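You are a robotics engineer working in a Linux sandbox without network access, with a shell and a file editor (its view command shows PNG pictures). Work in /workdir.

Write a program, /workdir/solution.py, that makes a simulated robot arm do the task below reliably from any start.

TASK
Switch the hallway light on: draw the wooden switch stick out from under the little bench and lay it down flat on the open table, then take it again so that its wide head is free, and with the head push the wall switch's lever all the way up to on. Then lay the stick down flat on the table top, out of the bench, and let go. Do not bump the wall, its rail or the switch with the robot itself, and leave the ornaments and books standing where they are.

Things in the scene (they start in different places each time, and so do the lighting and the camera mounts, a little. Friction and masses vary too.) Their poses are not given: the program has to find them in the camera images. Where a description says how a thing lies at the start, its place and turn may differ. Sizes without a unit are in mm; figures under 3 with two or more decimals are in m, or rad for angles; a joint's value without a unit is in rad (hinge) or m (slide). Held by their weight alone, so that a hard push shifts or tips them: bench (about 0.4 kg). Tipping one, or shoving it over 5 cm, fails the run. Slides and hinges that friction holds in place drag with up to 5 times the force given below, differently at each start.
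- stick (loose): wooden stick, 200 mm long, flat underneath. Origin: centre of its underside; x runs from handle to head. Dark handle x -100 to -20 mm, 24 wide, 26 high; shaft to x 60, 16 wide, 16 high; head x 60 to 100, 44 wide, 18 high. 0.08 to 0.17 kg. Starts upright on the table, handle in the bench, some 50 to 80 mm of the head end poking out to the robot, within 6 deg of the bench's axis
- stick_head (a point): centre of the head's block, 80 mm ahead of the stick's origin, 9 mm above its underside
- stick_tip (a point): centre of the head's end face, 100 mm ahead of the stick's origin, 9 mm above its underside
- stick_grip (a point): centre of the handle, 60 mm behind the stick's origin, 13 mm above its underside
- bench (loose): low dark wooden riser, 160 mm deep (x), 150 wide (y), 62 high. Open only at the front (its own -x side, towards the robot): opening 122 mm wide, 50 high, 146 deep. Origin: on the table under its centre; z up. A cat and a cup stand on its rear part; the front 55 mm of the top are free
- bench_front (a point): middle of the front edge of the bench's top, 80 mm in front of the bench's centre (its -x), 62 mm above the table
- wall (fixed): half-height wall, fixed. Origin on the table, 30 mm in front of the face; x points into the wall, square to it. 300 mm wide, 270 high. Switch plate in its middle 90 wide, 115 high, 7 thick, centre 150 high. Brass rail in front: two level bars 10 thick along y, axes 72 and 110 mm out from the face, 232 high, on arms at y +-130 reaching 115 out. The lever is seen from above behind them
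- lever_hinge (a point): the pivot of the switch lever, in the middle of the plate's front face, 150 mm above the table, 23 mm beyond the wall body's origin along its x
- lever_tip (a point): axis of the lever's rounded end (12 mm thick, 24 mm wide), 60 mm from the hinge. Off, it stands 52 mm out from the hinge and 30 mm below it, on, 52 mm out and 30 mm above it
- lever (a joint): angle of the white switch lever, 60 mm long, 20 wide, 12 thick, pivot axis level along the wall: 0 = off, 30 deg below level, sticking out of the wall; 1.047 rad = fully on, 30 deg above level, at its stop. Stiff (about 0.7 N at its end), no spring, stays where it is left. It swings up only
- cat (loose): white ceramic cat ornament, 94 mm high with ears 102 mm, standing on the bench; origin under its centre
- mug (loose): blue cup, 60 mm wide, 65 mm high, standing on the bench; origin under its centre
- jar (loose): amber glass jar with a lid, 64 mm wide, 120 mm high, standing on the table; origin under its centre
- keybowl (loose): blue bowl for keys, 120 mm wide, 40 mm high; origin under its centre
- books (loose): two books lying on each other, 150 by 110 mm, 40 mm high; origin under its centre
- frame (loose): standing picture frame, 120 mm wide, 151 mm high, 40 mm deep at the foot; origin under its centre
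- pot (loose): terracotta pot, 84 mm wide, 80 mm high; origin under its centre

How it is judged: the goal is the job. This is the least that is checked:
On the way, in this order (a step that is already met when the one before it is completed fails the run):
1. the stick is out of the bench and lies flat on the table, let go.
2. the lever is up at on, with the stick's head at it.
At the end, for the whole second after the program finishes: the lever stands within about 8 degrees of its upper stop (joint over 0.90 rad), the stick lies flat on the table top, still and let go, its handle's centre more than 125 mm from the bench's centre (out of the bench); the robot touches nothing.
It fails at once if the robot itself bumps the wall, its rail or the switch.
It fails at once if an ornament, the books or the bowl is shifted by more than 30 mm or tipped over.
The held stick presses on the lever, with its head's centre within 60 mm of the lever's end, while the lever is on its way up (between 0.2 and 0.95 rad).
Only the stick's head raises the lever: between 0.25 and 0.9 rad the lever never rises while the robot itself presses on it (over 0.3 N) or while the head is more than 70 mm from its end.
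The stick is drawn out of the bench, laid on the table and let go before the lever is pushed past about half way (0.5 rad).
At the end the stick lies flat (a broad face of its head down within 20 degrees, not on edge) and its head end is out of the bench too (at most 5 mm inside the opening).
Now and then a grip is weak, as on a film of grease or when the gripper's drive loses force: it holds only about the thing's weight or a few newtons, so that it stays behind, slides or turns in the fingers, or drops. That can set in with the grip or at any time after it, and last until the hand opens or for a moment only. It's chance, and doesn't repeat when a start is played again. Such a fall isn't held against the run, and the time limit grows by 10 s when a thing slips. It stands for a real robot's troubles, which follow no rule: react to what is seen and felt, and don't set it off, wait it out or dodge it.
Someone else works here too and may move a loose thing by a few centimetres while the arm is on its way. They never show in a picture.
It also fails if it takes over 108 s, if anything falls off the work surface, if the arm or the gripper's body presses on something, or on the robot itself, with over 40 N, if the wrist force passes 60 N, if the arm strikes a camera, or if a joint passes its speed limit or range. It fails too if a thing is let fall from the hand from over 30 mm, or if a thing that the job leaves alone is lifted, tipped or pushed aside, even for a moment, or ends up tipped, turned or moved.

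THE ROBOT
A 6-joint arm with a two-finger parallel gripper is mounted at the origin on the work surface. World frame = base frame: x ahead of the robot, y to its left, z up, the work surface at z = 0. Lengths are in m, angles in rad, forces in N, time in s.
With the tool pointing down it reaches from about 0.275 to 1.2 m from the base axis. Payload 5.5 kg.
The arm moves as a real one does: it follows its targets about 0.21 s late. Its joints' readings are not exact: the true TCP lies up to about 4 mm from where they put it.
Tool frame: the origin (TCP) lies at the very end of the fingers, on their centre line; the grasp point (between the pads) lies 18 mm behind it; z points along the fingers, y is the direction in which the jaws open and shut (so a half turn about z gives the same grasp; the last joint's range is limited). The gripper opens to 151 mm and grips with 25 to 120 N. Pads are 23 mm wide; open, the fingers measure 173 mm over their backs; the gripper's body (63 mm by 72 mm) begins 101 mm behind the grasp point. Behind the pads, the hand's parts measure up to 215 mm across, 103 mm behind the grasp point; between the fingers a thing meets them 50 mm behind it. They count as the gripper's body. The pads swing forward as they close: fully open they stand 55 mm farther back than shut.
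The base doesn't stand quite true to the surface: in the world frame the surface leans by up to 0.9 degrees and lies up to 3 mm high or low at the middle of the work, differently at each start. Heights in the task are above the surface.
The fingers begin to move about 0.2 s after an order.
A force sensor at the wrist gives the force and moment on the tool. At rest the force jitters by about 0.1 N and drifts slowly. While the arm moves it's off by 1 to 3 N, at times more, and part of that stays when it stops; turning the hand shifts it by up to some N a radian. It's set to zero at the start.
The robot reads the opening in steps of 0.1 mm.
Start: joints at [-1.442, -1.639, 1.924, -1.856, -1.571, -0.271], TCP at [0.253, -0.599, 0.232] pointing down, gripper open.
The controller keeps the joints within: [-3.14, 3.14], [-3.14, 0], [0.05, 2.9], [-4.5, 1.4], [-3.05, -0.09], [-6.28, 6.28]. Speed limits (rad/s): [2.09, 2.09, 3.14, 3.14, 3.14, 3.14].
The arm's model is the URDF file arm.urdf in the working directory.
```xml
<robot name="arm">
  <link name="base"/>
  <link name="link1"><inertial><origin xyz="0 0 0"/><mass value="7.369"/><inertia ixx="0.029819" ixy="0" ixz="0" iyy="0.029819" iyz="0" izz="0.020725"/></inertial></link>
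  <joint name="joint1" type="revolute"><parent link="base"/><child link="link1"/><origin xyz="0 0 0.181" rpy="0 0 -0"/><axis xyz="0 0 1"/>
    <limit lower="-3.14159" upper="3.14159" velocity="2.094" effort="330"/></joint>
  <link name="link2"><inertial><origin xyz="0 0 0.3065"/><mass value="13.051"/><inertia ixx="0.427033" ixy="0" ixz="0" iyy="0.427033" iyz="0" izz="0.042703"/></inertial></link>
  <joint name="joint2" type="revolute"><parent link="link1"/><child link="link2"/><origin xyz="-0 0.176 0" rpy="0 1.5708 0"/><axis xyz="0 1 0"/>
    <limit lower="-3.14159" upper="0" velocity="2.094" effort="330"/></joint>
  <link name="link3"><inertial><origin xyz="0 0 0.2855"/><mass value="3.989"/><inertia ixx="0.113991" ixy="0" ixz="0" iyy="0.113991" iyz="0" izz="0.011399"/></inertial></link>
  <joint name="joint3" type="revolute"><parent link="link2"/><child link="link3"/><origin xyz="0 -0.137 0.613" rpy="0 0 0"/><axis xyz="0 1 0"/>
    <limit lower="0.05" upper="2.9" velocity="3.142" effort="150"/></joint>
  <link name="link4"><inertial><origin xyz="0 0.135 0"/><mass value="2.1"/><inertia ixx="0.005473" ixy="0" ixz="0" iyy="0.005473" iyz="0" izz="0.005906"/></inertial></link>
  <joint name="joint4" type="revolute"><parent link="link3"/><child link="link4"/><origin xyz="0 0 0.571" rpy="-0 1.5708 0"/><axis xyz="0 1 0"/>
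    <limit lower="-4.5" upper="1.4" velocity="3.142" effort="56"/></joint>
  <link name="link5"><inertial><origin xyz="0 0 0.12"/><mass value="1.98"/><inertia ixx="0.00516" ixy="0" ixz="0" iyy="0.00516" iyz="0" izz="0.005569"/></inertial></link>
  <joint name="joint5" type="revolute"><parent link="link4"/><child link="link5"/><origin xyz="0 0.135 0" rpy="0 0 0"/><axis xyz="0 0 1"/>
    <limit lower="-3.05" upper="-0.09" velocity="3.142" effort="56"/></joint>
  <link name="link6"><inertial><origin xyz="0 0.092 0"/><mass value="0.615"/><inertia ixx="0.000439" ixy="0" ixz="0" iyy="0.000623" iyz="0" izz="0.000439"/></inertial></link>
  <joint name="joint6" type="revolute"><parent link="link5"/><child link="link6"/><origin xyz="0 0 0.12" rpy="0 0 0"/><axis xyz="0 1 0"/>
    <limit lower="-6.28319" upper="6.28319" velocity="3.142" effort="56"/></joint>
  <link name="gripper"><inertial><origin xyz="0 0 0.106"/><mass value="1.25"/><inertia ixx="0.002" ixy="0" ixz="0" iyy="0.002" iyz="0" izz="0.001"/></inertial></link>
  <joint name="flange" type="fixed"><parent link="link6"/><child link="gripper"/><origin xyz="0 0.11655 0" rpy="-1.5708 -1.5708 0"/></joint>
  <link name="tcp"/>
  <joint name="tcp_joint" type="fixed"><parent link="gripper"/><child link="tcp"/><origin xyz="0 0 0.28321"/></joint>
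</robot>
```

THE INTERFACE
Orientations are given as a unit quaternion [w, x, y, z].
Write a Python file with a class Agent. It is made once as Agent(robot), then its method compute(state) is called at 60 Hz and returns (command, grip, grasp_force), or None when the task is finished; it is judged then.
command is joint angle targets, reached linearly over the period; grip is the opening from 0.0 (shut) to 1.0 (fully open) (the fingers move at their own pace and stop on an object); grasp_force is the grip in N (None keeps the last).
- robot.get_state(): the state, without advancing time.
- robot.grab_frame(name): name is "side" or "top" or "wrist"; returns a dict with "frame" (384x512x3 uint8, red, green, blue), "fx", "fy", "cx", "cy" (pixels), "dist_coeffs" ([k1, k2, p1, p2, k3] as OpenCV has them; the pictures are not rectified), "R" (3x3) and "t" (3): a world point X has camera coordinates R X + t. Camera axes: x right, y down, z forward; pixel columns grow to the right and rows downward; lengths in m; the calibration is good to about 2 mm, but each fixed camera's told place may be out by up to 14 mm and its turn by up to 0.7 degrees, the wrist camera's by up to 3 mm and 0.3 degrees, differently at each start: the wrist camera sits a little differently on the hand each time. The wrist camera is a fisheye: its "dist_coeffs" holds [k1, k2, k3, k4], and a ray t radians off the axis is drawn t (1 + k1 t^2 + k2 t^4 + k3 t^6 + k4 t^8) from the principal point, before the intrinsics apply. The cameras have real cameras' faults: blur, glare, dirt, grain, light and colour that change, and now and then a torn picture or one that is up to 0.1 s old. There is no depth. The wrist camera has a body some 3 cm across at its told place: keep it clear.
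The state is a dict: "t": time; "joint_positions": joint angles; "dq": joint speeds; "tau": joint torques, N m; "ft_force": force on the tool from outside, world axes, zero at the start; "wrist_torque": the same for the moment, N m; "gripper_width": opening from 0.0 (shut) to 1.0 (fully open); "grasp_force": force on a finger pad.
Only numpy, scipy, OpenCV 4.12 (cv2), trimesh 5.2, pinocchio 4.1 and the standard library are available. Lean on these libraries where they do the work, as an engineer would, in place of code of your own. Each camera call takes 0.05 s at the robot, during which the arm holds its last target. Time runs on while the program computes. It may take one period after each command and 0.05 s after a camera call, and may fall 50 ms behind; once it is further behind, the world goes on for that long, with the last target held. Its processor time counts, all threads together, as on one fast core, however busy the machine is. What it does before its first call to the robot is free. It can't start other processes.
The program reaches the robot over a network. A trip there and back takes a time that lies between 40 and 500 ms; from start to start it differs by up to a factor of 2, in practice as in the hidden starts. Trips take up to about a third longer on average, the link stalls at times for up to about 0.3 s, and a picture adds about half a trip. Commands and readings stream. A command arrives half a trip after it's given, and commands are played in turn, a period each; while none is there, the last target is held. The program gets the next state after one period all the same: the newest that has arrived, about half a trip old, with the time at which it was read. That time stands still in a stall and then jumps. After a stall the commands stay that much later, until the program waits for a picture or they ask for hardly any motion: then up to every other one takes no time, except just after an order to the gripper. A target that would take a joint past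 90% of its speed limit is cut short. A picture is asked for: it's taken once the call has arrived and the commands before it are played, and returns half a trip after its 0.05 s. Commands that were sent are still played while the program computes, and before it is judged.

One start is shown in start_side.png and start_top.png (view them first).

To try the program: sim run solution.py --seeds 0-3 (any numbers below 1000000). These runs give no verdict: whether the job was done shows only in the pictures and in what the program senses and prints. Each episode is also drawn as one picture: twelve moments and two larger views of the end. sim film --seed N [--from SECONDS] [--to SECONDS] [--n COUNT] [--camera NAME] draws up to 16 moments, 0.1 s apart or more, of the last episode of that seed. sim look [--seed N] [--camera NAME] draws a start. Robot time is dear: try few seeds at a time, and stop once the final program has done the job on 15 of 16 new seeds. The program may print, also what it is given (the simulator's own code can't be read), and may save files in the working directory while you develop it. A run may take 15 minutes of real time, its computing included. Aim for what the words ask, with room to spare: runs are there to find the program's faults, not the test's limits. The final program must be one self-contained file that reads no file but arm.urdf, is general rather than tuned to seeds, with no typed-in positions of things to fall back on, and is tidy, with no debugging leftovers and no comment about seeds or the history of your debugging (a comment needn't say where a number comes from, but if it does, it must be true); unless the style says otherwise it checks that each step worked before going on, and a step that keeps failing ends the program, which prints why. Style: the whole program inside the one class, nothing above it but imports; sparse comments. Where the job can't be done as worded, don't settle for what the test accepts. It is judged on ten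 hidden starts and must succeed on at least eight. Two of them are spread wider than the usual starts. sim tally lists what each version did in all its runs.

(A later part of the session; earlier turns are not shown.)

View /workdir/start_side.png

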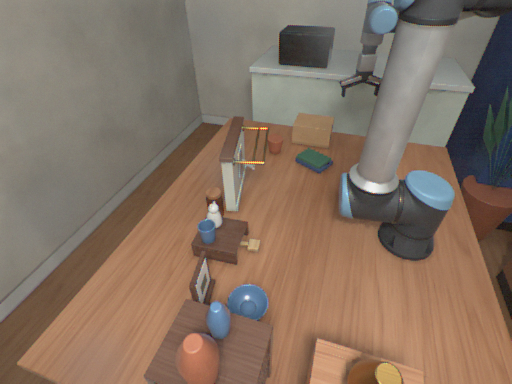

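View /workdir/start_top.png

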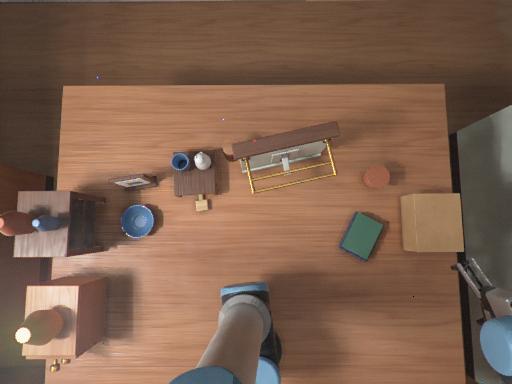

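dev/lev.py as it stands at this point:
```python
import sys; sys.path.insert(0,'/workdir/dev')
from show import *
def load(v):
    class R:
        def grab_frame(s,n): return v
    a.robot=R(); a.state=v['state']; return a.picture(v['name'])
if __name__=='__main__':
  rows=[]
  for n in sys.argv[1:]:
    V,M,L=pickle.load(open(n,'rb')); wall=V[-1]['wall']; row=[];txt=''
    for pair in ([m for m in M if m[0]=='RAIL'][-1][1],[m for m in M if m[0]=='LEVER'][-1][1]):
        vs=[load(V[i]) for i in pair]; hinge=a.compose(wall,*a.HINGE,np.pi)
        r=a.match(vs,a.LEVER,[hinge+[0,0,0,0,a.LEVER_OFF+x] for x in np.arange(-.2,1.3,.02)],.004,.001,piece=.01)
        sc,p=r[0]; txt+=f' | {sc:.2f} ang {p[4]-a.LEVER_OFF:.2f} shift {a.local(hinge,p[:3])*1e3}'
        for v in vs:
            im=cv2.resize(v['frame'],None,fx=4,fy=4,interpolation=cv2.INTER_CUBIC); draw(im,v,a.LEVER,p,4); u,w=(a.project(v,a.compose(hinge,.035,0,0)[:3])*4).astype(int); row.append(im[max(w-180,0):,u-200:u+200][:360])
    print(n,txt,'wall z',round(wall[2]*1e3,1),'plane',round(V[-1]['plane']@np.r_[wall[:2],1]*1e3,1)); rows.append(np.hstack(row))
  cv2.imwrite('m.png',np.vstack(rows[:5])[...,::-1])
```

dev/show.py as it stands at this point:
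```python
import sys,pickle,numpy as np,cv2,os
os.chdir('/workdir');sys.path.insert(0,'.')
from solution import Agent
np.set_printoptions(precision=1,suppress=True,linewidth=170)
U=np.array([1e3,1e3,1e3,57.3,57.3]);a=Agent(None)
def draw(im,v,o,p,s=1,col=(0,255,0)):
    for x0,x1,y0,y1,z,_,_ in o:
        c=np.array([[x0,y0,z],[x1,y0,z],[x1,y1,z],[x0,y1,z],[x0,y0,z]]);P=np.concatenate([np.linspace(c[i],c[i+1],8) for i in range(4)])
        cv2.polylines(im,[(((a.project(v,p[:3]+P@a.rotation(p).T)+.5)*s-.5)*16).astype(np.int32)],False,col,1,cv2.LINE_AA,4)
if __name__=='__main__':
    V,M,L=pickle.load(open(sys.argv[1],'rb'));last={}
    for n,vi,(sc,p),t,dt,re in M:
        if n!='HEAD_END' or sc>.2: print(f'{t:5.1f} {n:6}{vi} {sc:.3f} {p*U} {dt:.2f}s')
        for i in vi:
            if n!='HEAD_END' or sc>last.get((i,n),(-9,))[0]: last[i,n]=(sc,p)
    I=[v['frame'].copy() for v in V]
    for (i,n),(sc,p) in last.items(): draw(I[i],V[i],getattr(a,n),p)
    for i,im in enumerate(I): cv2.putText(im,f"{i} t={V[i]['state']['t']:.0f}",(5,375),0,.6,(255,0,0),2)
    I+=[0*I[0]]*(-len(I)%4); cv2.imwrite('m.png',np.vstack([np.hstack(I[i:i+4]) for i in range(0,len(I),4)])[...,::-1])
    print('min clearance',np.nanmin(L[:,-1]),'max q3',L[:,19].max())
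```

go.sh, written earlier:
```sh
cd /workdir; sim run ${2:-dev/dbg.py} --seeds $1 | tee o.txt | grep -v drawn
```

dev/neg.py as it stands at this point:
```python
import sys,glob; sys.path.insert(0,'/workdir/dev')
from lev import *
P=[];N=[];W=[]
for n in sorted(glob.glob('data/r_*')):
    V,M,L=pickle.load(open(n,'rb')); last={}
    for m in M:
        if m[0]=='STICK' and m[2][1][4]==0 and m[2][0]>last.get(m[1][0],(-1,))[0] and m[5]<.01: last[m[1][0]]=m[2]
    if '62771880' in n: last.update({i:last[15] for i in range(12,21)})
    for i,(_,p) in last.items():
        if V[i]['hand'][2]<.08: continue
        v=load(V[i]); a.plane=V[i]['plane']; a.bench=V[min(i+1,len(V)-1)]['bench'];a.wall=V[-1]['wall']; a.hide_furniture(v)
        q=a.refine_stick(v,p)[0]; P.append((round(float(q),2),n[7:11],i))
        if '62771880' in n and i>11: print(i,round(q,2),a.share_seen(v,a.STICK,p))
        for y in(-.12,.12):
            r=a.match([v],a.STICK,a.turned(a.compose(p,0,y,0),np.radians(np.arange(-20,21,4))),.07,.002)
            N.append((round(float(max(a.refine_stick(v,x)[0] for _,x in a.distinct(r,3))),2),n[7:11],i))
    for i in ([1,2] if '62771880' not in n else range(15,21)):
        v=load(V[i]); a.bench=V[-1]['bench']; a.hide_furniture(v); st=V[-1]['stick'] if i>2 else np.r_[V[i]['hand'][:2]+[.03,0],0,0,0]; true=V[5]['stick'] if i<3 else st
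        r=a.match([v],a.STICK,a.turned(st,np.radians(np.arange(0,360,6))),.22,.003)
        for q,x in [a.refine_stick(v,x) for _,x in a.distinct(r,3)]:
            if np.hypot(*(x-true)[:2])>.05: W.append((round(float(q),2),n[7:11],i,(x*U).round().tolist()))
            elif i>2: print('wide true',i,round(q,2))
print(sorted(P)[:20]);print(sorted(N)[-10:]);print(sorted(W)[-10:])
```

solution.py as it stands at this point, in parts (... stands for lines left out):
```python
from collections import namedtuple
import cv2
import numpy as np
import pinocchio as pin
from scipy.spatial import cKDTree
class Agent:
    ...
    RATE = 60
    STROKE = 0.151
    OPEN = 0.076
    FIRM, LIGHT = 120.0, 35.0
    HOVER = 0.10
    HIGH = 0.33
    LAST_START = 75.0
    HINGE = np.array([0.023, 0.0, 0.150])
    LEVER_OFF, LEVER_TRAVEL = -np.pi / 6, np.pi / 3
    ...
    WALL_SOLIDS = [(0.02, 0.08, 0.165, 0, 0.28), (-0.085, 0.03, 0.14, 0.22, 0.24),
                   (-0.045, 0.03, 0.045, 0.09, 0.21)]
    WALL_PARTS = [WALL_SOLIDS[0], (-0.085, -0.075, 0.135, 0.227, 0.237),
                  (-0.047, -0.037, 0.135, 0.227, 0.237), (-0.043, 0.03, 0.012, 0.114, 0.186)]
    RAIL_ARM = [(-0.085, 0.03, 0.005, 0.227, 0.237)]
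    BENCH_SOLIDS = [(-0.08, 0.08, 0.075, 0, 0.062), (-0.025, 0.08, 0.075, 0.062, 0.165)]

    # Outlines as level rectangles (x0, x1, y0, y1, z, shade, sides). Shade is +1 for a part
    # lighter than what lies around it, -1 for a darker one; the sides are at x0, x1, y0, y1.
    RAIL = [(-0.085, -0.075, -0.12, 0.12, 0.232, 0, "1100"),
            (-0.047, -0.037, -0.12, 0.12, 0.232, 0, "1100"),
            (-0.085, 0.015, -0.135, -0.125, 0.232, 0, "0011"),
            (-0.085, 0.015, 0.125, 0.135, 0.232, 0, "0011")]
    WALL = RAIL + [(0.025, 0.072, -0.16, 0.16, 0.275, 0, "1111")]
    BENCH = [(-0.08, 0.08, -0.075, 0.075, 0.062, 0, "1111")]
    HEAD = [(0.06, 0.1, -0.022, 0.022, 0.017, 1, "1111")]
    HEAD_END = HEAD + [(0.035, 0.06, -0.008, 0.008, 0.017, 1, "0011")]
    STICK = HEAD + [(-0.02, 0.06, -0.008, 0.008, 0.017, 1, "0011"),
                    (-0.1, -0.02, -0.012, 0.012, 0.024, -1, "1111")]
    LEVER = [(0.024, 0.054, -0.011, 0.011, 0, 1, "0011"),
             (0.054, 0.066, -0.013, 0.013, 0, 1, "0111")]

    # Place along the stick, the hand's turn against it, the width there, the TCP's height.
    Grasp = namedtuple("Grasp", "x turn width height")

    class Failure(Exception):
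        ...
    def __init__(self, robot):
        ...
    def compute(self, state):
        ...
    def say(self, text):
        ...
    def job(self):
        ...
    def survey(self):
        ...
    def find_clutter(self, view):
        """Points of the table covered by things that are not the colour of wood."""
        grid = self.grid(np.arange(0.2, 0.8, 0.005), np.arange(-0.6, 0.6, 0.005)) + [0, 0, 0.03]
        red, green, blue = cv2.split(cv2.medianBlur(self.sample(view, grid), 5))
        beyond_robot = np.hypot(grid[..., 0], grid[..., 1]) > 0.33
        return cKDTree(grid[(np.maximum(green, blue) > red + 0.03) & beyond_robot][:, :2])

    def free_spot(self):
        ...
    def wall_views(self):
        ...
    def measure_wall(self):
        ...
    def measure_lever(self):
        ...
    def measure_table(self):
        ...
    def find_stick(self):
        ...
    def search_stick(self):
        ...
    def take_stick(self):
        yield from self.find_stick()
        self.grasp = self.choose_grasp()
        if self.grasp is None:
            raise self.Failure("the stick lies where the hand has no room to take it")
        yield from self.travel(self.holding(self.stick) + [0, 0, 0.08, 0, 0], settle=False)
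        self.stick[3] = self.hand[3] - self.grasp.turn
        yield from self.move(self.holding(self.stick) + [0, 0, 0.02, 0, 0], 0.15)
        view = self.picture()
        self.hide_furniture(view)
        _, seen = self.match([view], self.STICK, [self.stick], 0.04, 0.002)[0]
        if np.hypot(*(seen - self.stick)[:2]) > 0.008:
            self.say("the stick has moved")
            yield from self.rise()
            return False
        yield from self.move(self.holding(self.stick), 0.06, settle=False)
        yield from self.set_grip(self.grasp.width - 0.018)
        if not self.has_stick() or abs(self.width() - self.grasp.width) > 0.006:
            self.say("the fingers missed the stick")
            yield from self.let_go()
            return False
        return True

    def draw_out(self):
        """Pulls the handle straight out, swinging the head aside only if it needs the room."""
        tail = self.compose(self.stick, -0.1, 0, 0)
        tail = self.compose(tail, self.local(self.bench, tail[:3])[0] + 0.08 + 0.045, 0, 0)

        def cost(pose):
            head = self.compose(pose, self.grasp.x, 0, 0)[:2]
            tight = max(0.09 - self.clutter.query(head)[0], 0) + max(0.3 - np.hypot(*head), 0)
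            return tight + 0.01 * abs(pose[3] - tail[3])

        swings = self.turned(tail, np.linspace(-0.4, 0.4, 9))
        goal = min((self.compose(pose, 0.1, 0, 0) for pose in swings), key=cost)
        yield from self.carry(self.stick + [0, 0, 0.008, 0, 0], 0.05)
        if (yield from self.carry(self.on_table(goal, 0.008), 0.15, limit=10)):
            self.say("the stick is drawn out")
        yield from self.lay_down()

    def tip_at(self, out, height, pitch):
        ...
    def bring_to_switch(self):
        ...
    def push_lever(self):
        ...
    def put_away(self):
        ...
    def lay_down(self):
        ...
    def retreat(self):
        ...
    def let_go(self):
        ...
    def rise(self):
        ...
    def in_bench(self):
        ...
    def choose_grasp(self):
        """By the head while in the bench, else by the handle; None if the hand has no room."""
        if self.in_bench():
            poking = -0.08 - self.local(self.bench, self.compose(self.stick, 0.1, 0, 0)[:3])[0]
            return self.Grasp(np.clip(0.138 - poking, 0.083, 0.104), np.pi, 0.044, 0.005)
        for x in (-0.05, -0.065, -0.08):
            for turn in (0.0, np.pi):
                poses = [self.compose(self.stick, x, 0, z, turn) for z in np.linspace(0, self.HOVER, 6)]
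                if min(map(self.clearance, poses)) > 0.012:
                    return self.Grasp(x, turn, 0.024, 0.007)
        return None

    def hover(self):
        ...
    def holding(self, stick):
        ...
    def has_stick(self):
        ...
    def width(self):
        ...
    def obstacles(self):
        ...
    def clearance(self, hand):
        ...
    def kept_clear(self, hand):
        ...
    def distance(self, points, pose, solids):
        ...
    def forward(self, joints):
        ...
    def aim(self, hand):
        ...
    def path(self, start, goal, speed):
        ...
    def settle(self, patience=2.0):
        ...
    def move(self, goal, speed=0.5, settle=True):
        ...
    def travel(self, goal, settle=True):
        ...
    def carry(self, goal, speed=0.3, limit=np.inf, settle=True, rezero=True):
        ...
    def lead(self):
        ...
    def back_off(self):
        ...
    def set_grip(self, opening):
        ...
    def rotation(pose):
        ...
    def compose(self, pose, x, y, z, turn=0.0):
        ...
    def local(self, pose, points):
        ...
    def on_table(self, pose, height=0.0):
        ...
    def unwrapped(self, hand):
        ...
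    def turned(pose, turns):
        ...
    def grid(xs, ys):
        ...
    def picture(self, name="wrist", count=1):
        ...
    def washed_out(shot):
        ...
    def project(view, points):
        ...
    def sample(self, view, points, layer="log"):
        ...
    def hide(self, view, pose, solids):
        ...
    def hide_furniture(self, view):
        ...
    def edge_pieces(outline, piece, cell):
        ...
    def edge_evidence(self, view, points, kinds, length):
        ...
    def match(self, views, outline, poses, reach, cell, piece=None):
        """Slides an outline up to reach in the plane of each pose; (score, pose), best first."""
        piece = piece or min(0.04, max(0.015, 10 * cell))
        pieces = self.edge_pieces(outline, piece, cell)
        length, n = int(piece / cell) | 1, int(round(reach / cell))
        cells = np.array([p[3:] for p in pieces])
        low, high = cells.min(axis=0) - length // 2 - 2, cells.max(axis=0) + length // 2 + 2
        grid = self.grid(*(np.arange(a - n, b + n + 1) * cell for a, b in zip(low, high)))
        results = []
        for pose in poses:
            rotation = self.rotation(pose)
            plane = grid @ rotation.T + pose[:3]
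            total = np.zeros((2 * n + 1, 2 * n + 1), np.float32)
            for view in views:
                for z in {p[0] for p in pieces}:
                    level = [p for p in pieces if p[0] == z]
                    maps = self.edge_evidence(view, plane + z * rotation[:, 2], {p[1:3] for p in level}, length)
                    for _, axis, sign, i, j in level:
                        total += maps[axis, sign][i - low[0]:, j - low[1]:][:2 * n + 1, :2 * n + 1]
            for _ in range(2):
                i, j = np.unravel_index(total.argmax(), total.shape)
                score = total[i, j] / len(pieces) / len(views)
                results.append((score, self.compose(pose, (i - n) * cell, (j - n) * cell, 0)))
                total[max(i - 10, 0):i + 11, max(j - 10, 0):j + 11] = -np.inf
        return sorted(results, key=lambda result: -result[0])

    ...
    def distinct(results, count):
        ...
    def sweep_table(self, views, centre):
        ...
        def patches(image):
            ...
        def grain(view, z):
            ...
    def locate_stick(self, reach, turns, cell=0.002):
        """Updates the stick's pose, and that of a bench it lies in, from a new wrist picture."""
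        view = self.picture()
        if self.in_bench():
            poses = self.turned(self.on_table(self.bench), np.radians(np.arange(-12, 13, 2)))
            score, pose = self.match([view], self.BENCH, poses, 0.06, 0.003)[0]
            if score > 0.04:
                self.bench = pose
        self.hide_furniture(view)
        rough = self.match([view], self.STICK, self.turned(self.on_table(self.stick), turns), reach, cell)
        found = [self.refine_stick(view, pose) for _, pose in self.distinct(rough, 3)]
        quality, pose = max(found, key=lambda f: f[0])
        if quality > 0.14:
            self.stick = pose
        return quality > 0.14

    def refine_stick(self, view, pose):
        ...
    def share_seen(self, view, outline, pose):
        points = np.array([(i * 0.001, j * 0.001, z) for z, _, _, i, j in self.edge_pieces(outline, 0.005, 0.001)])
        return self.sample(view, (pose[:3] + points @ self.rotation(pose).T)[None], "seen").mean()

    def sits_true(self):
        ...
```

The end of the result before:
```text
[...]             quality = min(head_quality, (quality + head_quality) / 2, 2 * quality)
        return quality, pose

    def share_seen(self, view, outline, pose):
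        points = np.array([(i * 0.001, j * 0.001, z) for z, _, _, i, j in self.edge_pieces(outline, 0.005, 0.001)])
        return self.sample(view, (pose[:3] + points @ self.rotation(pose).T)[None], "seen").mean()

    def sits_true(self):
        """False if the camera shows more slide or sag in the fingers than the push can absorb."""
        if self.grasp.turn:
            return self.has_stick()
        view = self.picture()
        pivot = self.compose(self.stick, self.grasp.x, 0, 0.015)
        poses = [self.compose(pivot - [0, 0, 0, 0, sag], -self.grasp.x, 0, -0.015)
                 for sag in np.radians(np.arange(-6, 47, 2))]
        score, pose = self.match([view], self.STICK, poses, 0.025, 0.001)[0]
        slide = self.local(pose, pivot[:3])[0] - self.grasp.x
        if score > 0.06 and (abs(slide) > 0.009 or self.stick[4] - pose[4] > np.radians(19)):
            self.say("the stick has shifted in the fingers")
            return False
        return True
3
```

```bash
cd /workdir; cat > dev/low.py <<'E'
import sys,glob; sys.path.insert(0,'/workdir/dev')
from lev import *
T=[];Fx=[];Fy=[]
for n in sorted(glob.glob('data/r_*')):
    V,M,L=pickle.load(open(n,'rb'))
    for i,x in enumerate(V):
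        if x['grasp'] and len(x['grasp'])==4 and x['hand'][2]<.04 and x['state']['grasp_force']==0:
            v=load(x);a.bench=x['bench'];a.wall=x['wall'];a.hide_furniture(v)
            def f(p): return [a.match([v],a.STICK,[p],r,.002)[0][0] for r in(.006,.04)]
            h,b=f(x['stick']);T.append((round(float(h/b),2),round(float(h),2),n[7:11],i))
            for Q,d in((Fx,(.02,0)),(Fy,(0,.015))): h,b=f(a.compose(x['stick'],*d,0));Q.append(round(float(h/b),2))
print(sorted(T)[:12]);print(sorted(Fx)[::-4]);print(sorted(Fy)[::-4])
E
python3 dev/low.py; python3 dev/show.py data/r_62169118.pkl >/dev/null;python3 -c "
import cv2;m=cv2.imread('m.png');cv2.imwrite('m.png',m[384*3:384*5])"
```

View /workdir/m.png

```text
[(-0.37, -0.02, '6216', 15), (0.0, 0.0, '6216', 25), (0.03, 0.0, '6216', 17), (0.03, 0.0, '6216', 19), (0.03, 0.0, '6216', 21), (0.03, 0.0, '6216', 23), (0.84, 0.06, '6277', 17), (0.85, 0.06, '6277', 15), (0.98, 0.07, '6277', 20), (0.99, 0.17, '4595', 10), (1.0, 0.16, '6216', 10), (1.0, 0.18, '4595', 12)]
[0.62, 0.55, 0.51, 0.46, 0.42, 0.38, 0.3, 0.21, 0.1, 0.04, -0.2, -1.46, -1.51]
[0.25, 0.12, 0.01, -0.02, -0.12, -0.21, -0.27, -0.32, -0.38, -0.4, -0.5, -1.65, -2.14]
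```

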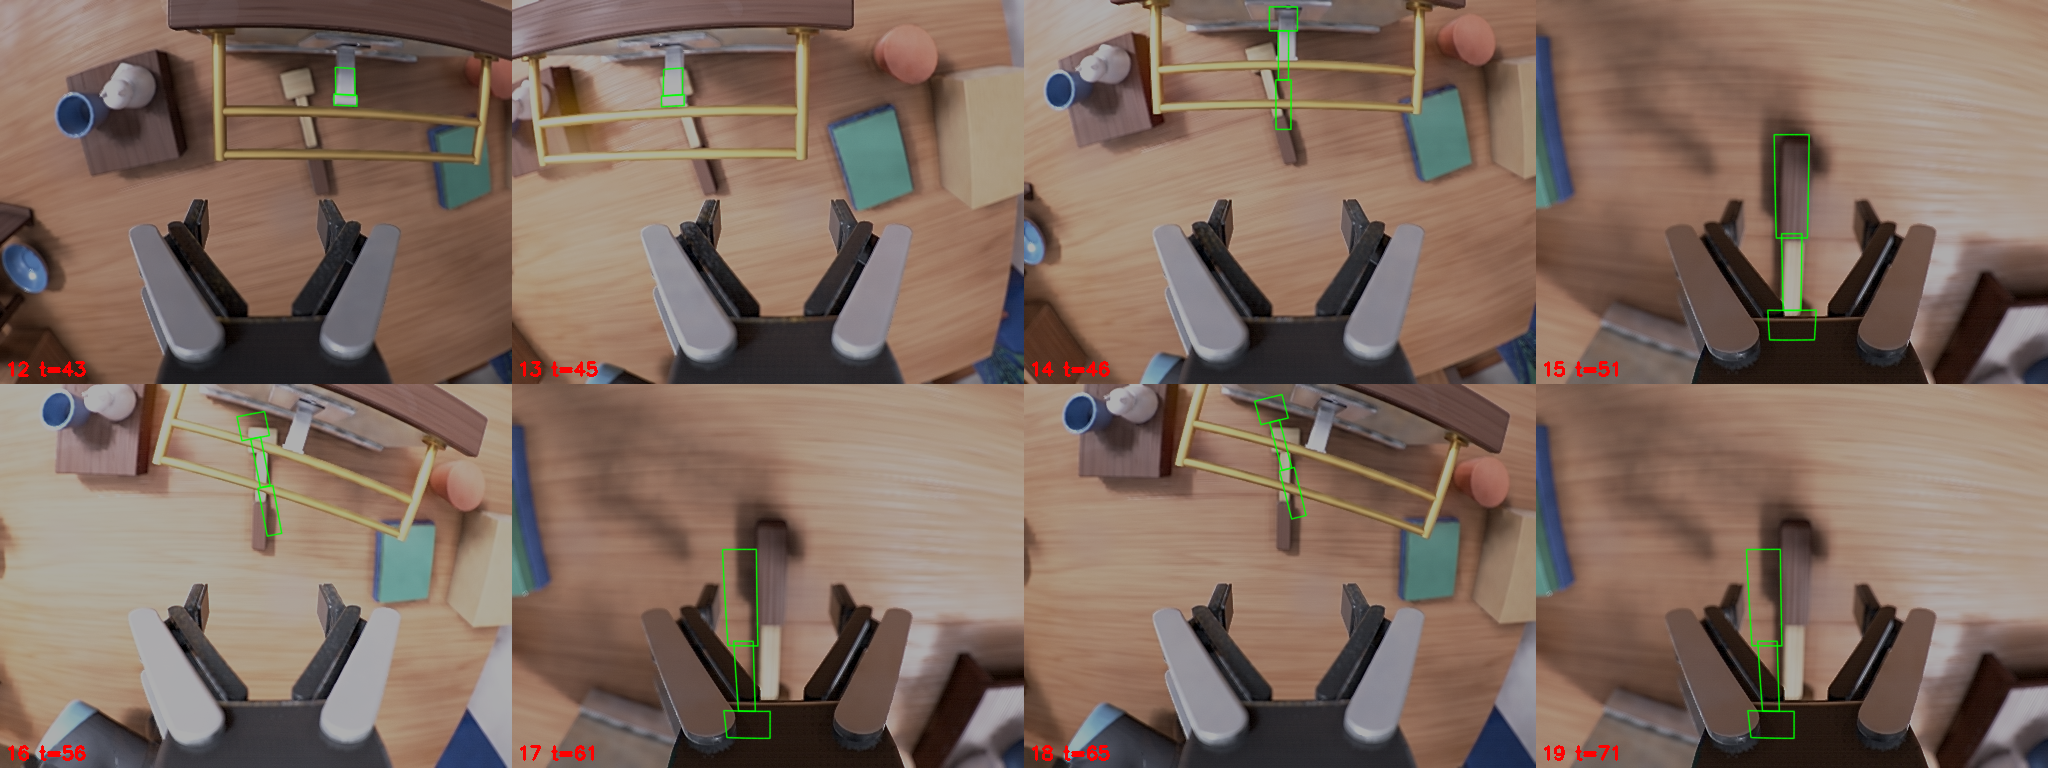

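```bash
cd /workdir; python3 - <<'E'
s=open('solution.py').read()
def R(a,b):
    global s
    assert s.count(a)==1,a
    s=s.replace(a,b)
def B(a,b,new):
    global s
    i=s.index(a);j=s.index(b,i); s=s[:i]+new+s[j:]
R("0.024, -1, ","0.024, 0, ")
R("""Shade is +1 for a part
    # lighter than what lies around it, -1 for a darker one; the sides are at x0, x1, y0, y1.""","""Shade is 1 for a part
    # lighter than what lies around it, else 0; the sides to match are those at x0, x1, y0, y1.""")
B("        view = self.picture()\n        self.hide_furniture(view)\n        _, seen","            self.say(\"the stick has moved\")","        if not self.centre_on_stick():\n")
R("    def draw_out(self):",'''    def centre_on_stick(self):
        """A last look from just above the stick; False if it is clearly somewhere else."""
        view = self.picture()
        self.hide_furniture(view)
        best, _ = self.match([view], self.STICK, [self.stick], 0.04, 0.002)[0]
        score, pose = self.match([view], self.STICK, [self.stick], 0.012, 0.002)[0]
        if best > 0.06 and score < 0.7 * best:
            return False
        if score > 0.06:
            self.stick = self.compose(self.stick, 0, self.local(self.stick, pose[:3])[1], 0)
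        return True

    def draw_out(self):''')
R("(-0.05, -0.065, -0.08)","(-0.05, -0.063, -0.076, -0.088)")
R("""        points = np.array([(i * 0.001, j * 0.001, z) for z, _, _, i, j in self.edge_pieces(outline, 0.005, 0.001)])
""","""        pieces = self.edge_pieces(outline, 0.005, 0.001)
        points = np.array([(i * 0.001, j * 0.001, z) for z, _, _, i, j in pieces])
""")
R("""                    maps = self.edge_evidence(view, plane + z * rotation[:, 2], {p[1:3] for p in level}, length)
""","""                    kinds = {p[1:3] for p in level}
                    maps = self.edge_evidence(view, plane + z * rotation[:, 2], kinds, length)
""")
R("Points of the table covered by things that are not the colour of wood.","Points of the table covered by blue or green things, such as the bowl and the books.")
open('solution.py','w').write(s)
E
sed -i 's/(.006,.04)/(.012,.04)/; s/(.02,0)/(.025,0)/; s/(0,.015)/(0,.02)/' dev/low.py; python3 dev/low.py; python3 dev/neg.py | tail -3; awk 'length>110' solution.py; sed -n '/def tip_at/,/def forward/p' solution.py
```

```text
[(1.0, 0.09, '6277', 15), (1.0, 0.09, '6277', 17), (1.0, 0.09, '6277', 20), (1.0, 0.13, '5814', 18), (1.0, 0.22, '4595', 10), (1.0, 0.22, '7495', 12), (1.0, 0.23, '4595', 12), (1.0, 0.23, '6216', 10), (1.0, 0.25, '6277', 10), (1.0, 0.26, '6766', 10), (1.0, 0.26, '7325', 10), (1.0, 0.26, '9246', 10)]
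[0.67, 0.58, 0.55, 0.53, 0.51, 0.5, 0.48, 0.45, 0.32, 0.21, 0.12, -0.09, -0.37]
[0.23, 0.16, 0.06, 0.03, -0.0, -0.05, -0.08, -0.11, -0.12, -0.15, -0.19, -0.21, -0.24]
            if not (yield from self.carry(self.on_table(np.r_[self.spot[:3], ahead[3:]], 0.03), settle=False)):
    def tip_at(self, out, height, pitch):
        """The stick's pose with the top edge of its tip at this distance out from the hinge."""
        yaw = self.unwrapped(self.holding(self.wall))[3] - self.grasp.turn
        tip = self.compose(self.wall, self.HINGE[0] - out, 0, height)
        return self.compose(np.r_[tip[:3], yaw, pitch], -0.1, 0, -0.018)

    def bring_to_switch(self):
        """Turns the stick round over the free spot and slides its head under the lever."""
        ahead = self.tip_at(0.10, 0.097, 0.12)
        if not (yield from self.carry(self.stick + [0, 0, 0.025, 0, 0], 0.1, settle=False)):
            return False
        self.squeeze = self.FIRM
        if abs(ahead[3] - self.stick[3]) > 0.6:
            if not (yield from self.carry(self.on_table(np.r_[self.spot[:3], ahead[3:]], 0.03), settle=False)):
                return False
        if not (yield from self.carry(ahead)) or not self.sits_true():
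            return False
        return (yield from self.carry(self.tip_at(0.032, 0.097, 0.12), 0.08, limit=7))

    def push_lever(self):
        """Lifts the head, tilting it up to keep the hand low; True if the lever's stop is felt."""
        felt_stop = False
        if (yield from self.carry(self.tip_at(0.037, 0.155, 0.30), 0.05, limit=10, settle=False)):
            free = yield from self.carry(self.tip_at(0.042, 0.205, 0.47), 0.016, limit=9, rezero=False)
            felt_stop = not free and self.has_stick()
        self.say("the lever's stop is felt" if felt_stop else "the lever's stop was not felt")
        yield from self.carry(self.stick - [0, 0, 0.01, 0, 0], 0.05, settle=False)
        return felt_stop

    def put_away(self):
        """Backs away from the wall and lays the stick on the free spot."""
        # An eased grip lets a stick that hangs askew swing level when it meets the table.
        self.opening = self.grasp.width - 0.0023
        yield from self.carry(self.stick + self.retreat(), 0.15, settle=False)
        yield from self.carry(self.on_table(np.r_[self.spot[:3], self.stick[3:]], 0.05), settle=False)
        yield from self.lay_down()

    def lay_down(self):
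        """Contact is stiff, so the last millimetres go slowly."""
        yield from self.carry(self.on_table(self.stick, 0.006), 0.06, limit=20)
        yield from self.carry(self.on_table(self.stick), 0.005, limit=5)
        if not self.has_stick():
            self.say("the stick slipped from the fingers")
            self.stick = self.last_held[1]
            yield from self.move(self.hand + self.retreat(), 0.15, settle=False)
        yield from self.let_go()

    def retreat(self):
        """The step that takes a hand in front of the switch well clear of the rail."""
        x, y, _ = self.local(self.wall, self.hand[:3])
        depth = max(x + 0.2, 0) if abs(y) < 0.1 else 0
        return -depth * np.r_[self.rotation(self.wall)[:, 0], 0, 0]

    def let_go(self):
        yield from self.set_grip(self.OPEN)
        self.stick = self.on_table(self.stick)
        yield from self.rise()

    def rise(self):
        height = max(self.hand[2], self.on_table(self.hand, self.HOVER)[2])
        yield from self.move(np.r_[self.hand[:2], height, self.hand[3:]], 0.25, settle=False)

    # Grasps and clearances

    def in_bench(self):
        axis = np.array([self.compose(self.stick, x, 0, 0.01)[:3] for x in np.linspace(-0.1, 0.1, 11)])
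        inside = self.local(self.bench, axis)
        return bool(((np.abs(inside[:, 0]) < 0.105) & (np.abs(inside[:, 1]) < 0.065)).any())

    def choose_grasp(self):
        """By the head while in the bench, else by the handle; None if the hand has no room."""
        if self.in_bench():
            poking = -0.08 - self.local(self.bench, self.compose(self.stick, 0.1, 0, 0)[:3])[0]
            return self.Grasp(np.clip(0.138 - poking, 0.083, 0.104), np.pi, 0.044, 0.005)
        for x in (-0.05, -0.063, -0.076, -0.088):
            for turn in (0.0, np.pi):
                poses = [self.compose(self.stick, x, 0, z, turn) for z in np.linspace(0, self.HOVER, 6)]
                if min(map(self.clearance, poses)) > 0.012:
                    return self.Grasp(x, turn, 0.024, 0.007)
        return None

    def hover(self):
        """Above the place to take the stick by, with the camera over the rest of the stick."""
        x, turn = (0.085, np.pi) if self.in_bench() else (-0.05, 0.0)
        return self.compose(self.on_table(self.stick), x, 0, self.HOVER, turn)

    def holding(self, stick):
        """The hand's pose that goes with this pose of the stick."""
        x, turn, _, height = self.grasp
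        return np.r_[self.compose(stick, x, 0, height, turn)[:4], stick[4] * np.cos(turn)]

    def has_stick(self):
        return self.state["t"] - self.last_held[0] < 0.2

    def width(self):
        return self.state["gripper_width"] * self.STROKE

    def obstacles(self):
        return (self.wall, self.WALL_SOLIDS), (self.bench, self.BENCH_SOLIDS)

    def clearance(self, hand):
        """Distance of the hand, as a set of balls, from the wall and the bench."""
        half = max(self.opening, 0.024) / 2
        balls = [(0.099, 0.01, 0.224, 0.022), (0.06, 0, 0.24, 0.025)]
        balls += [(0, 0, z, 0.045 if z < 0.28 else 0.06) for z in np.arange(0.14, 0.42, 0.025)]
        for y in (-1, 1):
            balls += [(0, y * (half + 0.005), z, 0.016) for z in (0.02, 0.04)]
            balls += [(0, y * (half + 0.012), z, 0.028) for z in (0.07, 0.095, 0.12)]
        balls = np.array(balls)
        centres = hand[:3] + balls[:, :3] @ self.rotation(hand).T
        return min((self.distance(centres, *thing) - balls[:, 3]).min() for thing in self.obstacles())

    def kept_clear(self, hand):
        return hand if self.clearance(hand) > 0.02 else np.r_[hand[:2], self.HIGH, hand[3:]]

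    def distance(self, points, pose, solids):
        p = self.local(pose, points)
        return np.min([np.linalg.norm(p - np.clip(p, [x0, -y, z0], [x1, y, z1]), axis=-1)
                       for x0, x1, y, z0, z1 in solids], axis=0)

    # Motion

    def forward(self, joints):
Traceback (most recent call last):
  File "/workdir/dev/neg.py", line 8, in <module>
    if '62771880' in n: last.update({i:last[15] for i in range(12,21)})
                                       ~~~~^^^^
KeyError: 15
```

```bash
cd /workdir; python3 - <<'E'
s=open('solution.py').read()
def R(a,b):
    global s
    assert s.count(a)==1,a
    s=s.replace(a,b)
def B(a,b,new):
    global s
    i=s.index(a);j=s.index(b,i); s=s[:i]+new+s[j:]
B("        for x in (-0.05, -0.063","    def hover",'''        grasps = [self.Grasp(x, turn, 0.024, 0.007)
                  for x in (-0.05, -0.063, -0.076, -0.088) for turn in (0.0, np.pi)]

        def room(grasp):
            poses = [self.compose(self.stick, grasp.x, 0, z, grasp.turn) for z in np.linspace(0, 0.1, 6)]
            return min(0.02, *map(self.clearance, poses))

        best = max(grasps, key=room)
        return best if room(best) > 0.01 else None

''')
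R("""        if abs(ahead[3] - self.stick[3]) > 0.6:
            if not (yield from self.carry(self.on_table(np.r_[self.spot[:3], ahead[3:]], 0.03), settle=False)):
                return False
""","""        turned = self.on_table(np.r_[self.spot[:3], ahead[3:]], 0.03)
        if abs(ahead[3] - self.stick[3]) > 0.6 and not (yield from self.carry(turned, settle=False)):
            return False
""")
open('solution.py','w').write(s)
E
sed -i '/last.update/d; s/range(15,21)/[]/' dev/neg.py; python3 dev/neg.py | tail -3; bash dev/go.sh 15 dev/f_drop_push.py; bash dev/go.sh 16 dev/f_drop_push.py
```

```text
[(0.13, '6277', 18), (0.22, '5814', 12), (0.22, '5814', 16), (0.24, '6579', 7), (0.25, '6277', 14), (0.25, '6277', 16), (0.27, '6216', 14), (0.28, '5814', 13), (0.28, '6216', 16), (0.28, '6216', 18), (0.28, '6216', 20), (0.28, '6216', 22), (0.28, '6216', 24), (0.29, '5050', 10), (0.29, '5814', 17), (0.3, '7325', 7), (0.31, '6277', 19), (0.31, '6579', 9), (0.31, '6579', 12), (0.33, '4595', 7)]
[(0.08, '4595', 7), (0.08, '4787', 7), (0.08, '7495', 7), (0.09, '6073', 7), (0.09, '6754', 7), (0.09, '7032', 5), (0.1, '4019', 7), (0.1, '5050', 5), (0.1, '6277', 18), (0.1, '9288', 5)]
[(0.17, '4595', 1, [581.0, -23.0, 2.0, 271.0, 0.0]), (0.17, '6541', 1, [411.0, 322.0, 5.0, 270.0, 0.0]), (0.18, '5050', 2, [592.0, 166.0, 2.0, 131.0, 0.0]), (0.18, '6073', 1, [568.0, -109.0, -1.0, 223.0, 0.0]), (0.18, '6733', 1, [504.0, -87.0, -3.0, 279.0, 0.0]), (0.19, '4595', 1, [654.0, -146.0, 2.0, 148.0, 0.0]), (0.19, '6125', 1, [703.0, -8.0, -0.0, 111.0, 0.0]), (0.22, '6733', 1, [597.0, -141.0, -3.0, 200.0, 0.0]), (0.33, '9246', 1, [438.0, -205.0, 3.0, 5.0, 0.0]), (0.36, '6216', 2, [466.0, 135.0, 1.0, -3.0, 0.0])]
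seed 15: ran (75.58 s, 0.77 s of it while the program computed)
  peaks (forces smoothed over 0.04 s; joint_speed as a share of its limit): {'wrist_N': 14.61, 'joint_speed': 0.63}
  printed:
    /workdir/data/r_62169118.pkl
    [ 40.1 s] the lever's stop was not felt
    [ 40.1 s] the stick slipped from the fingers
    [ 44.9 s] the lever is seen at 0.72 rad
    [ 46.2 s] locate True moved 35 turn 13 bench 0
    [ 59.6 s] contact [-2.7  0.1 -8.7] stick [ 548.5 -162.9  124.8 -374.7   22.6] above 128.3
    [ 60.3 s] the lever's stop is felt
    [ 71.8 s] the lever is seen at 1.10 rad
    [ 73.9 s] the light is on and the stick lies on the table
    min clearance 15
1 run
seed 16: ran (73.76 s, 0.7 s of it while the program computed)
  peaks (forces smoothed over 0.04 s; joint_speed as a share of its limit): {'wrist_N': 13.78, 'joint_speed': 0.65}
  printed:
    /workdir/data/r_63924748.pkl
    [ 12.1 s] locate True moved 17 turn 2 bench 19
    [ 39.4 s] the lever's stop was not felt
    [ 39.4 s] the stick slipped from the fingers
    [ 43.6 s] the lever is seen at 0.75 rad
    [ 45.0 s] locate True moved 17 turn 10 bench 0
    [ 57.8 s] contact [-2.4 -0.3 -8.7] stick [ 562.1 -145.7  132.3 -367.2   21. ] above 127.1
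    [ 58.4 s] the lever's stop is felt
    [ 70.0 s] the lever is seen at 1.02 rad
    [ 72.0 s] the light is on and the stick lies on the table
    min clearance 17
1 run
```

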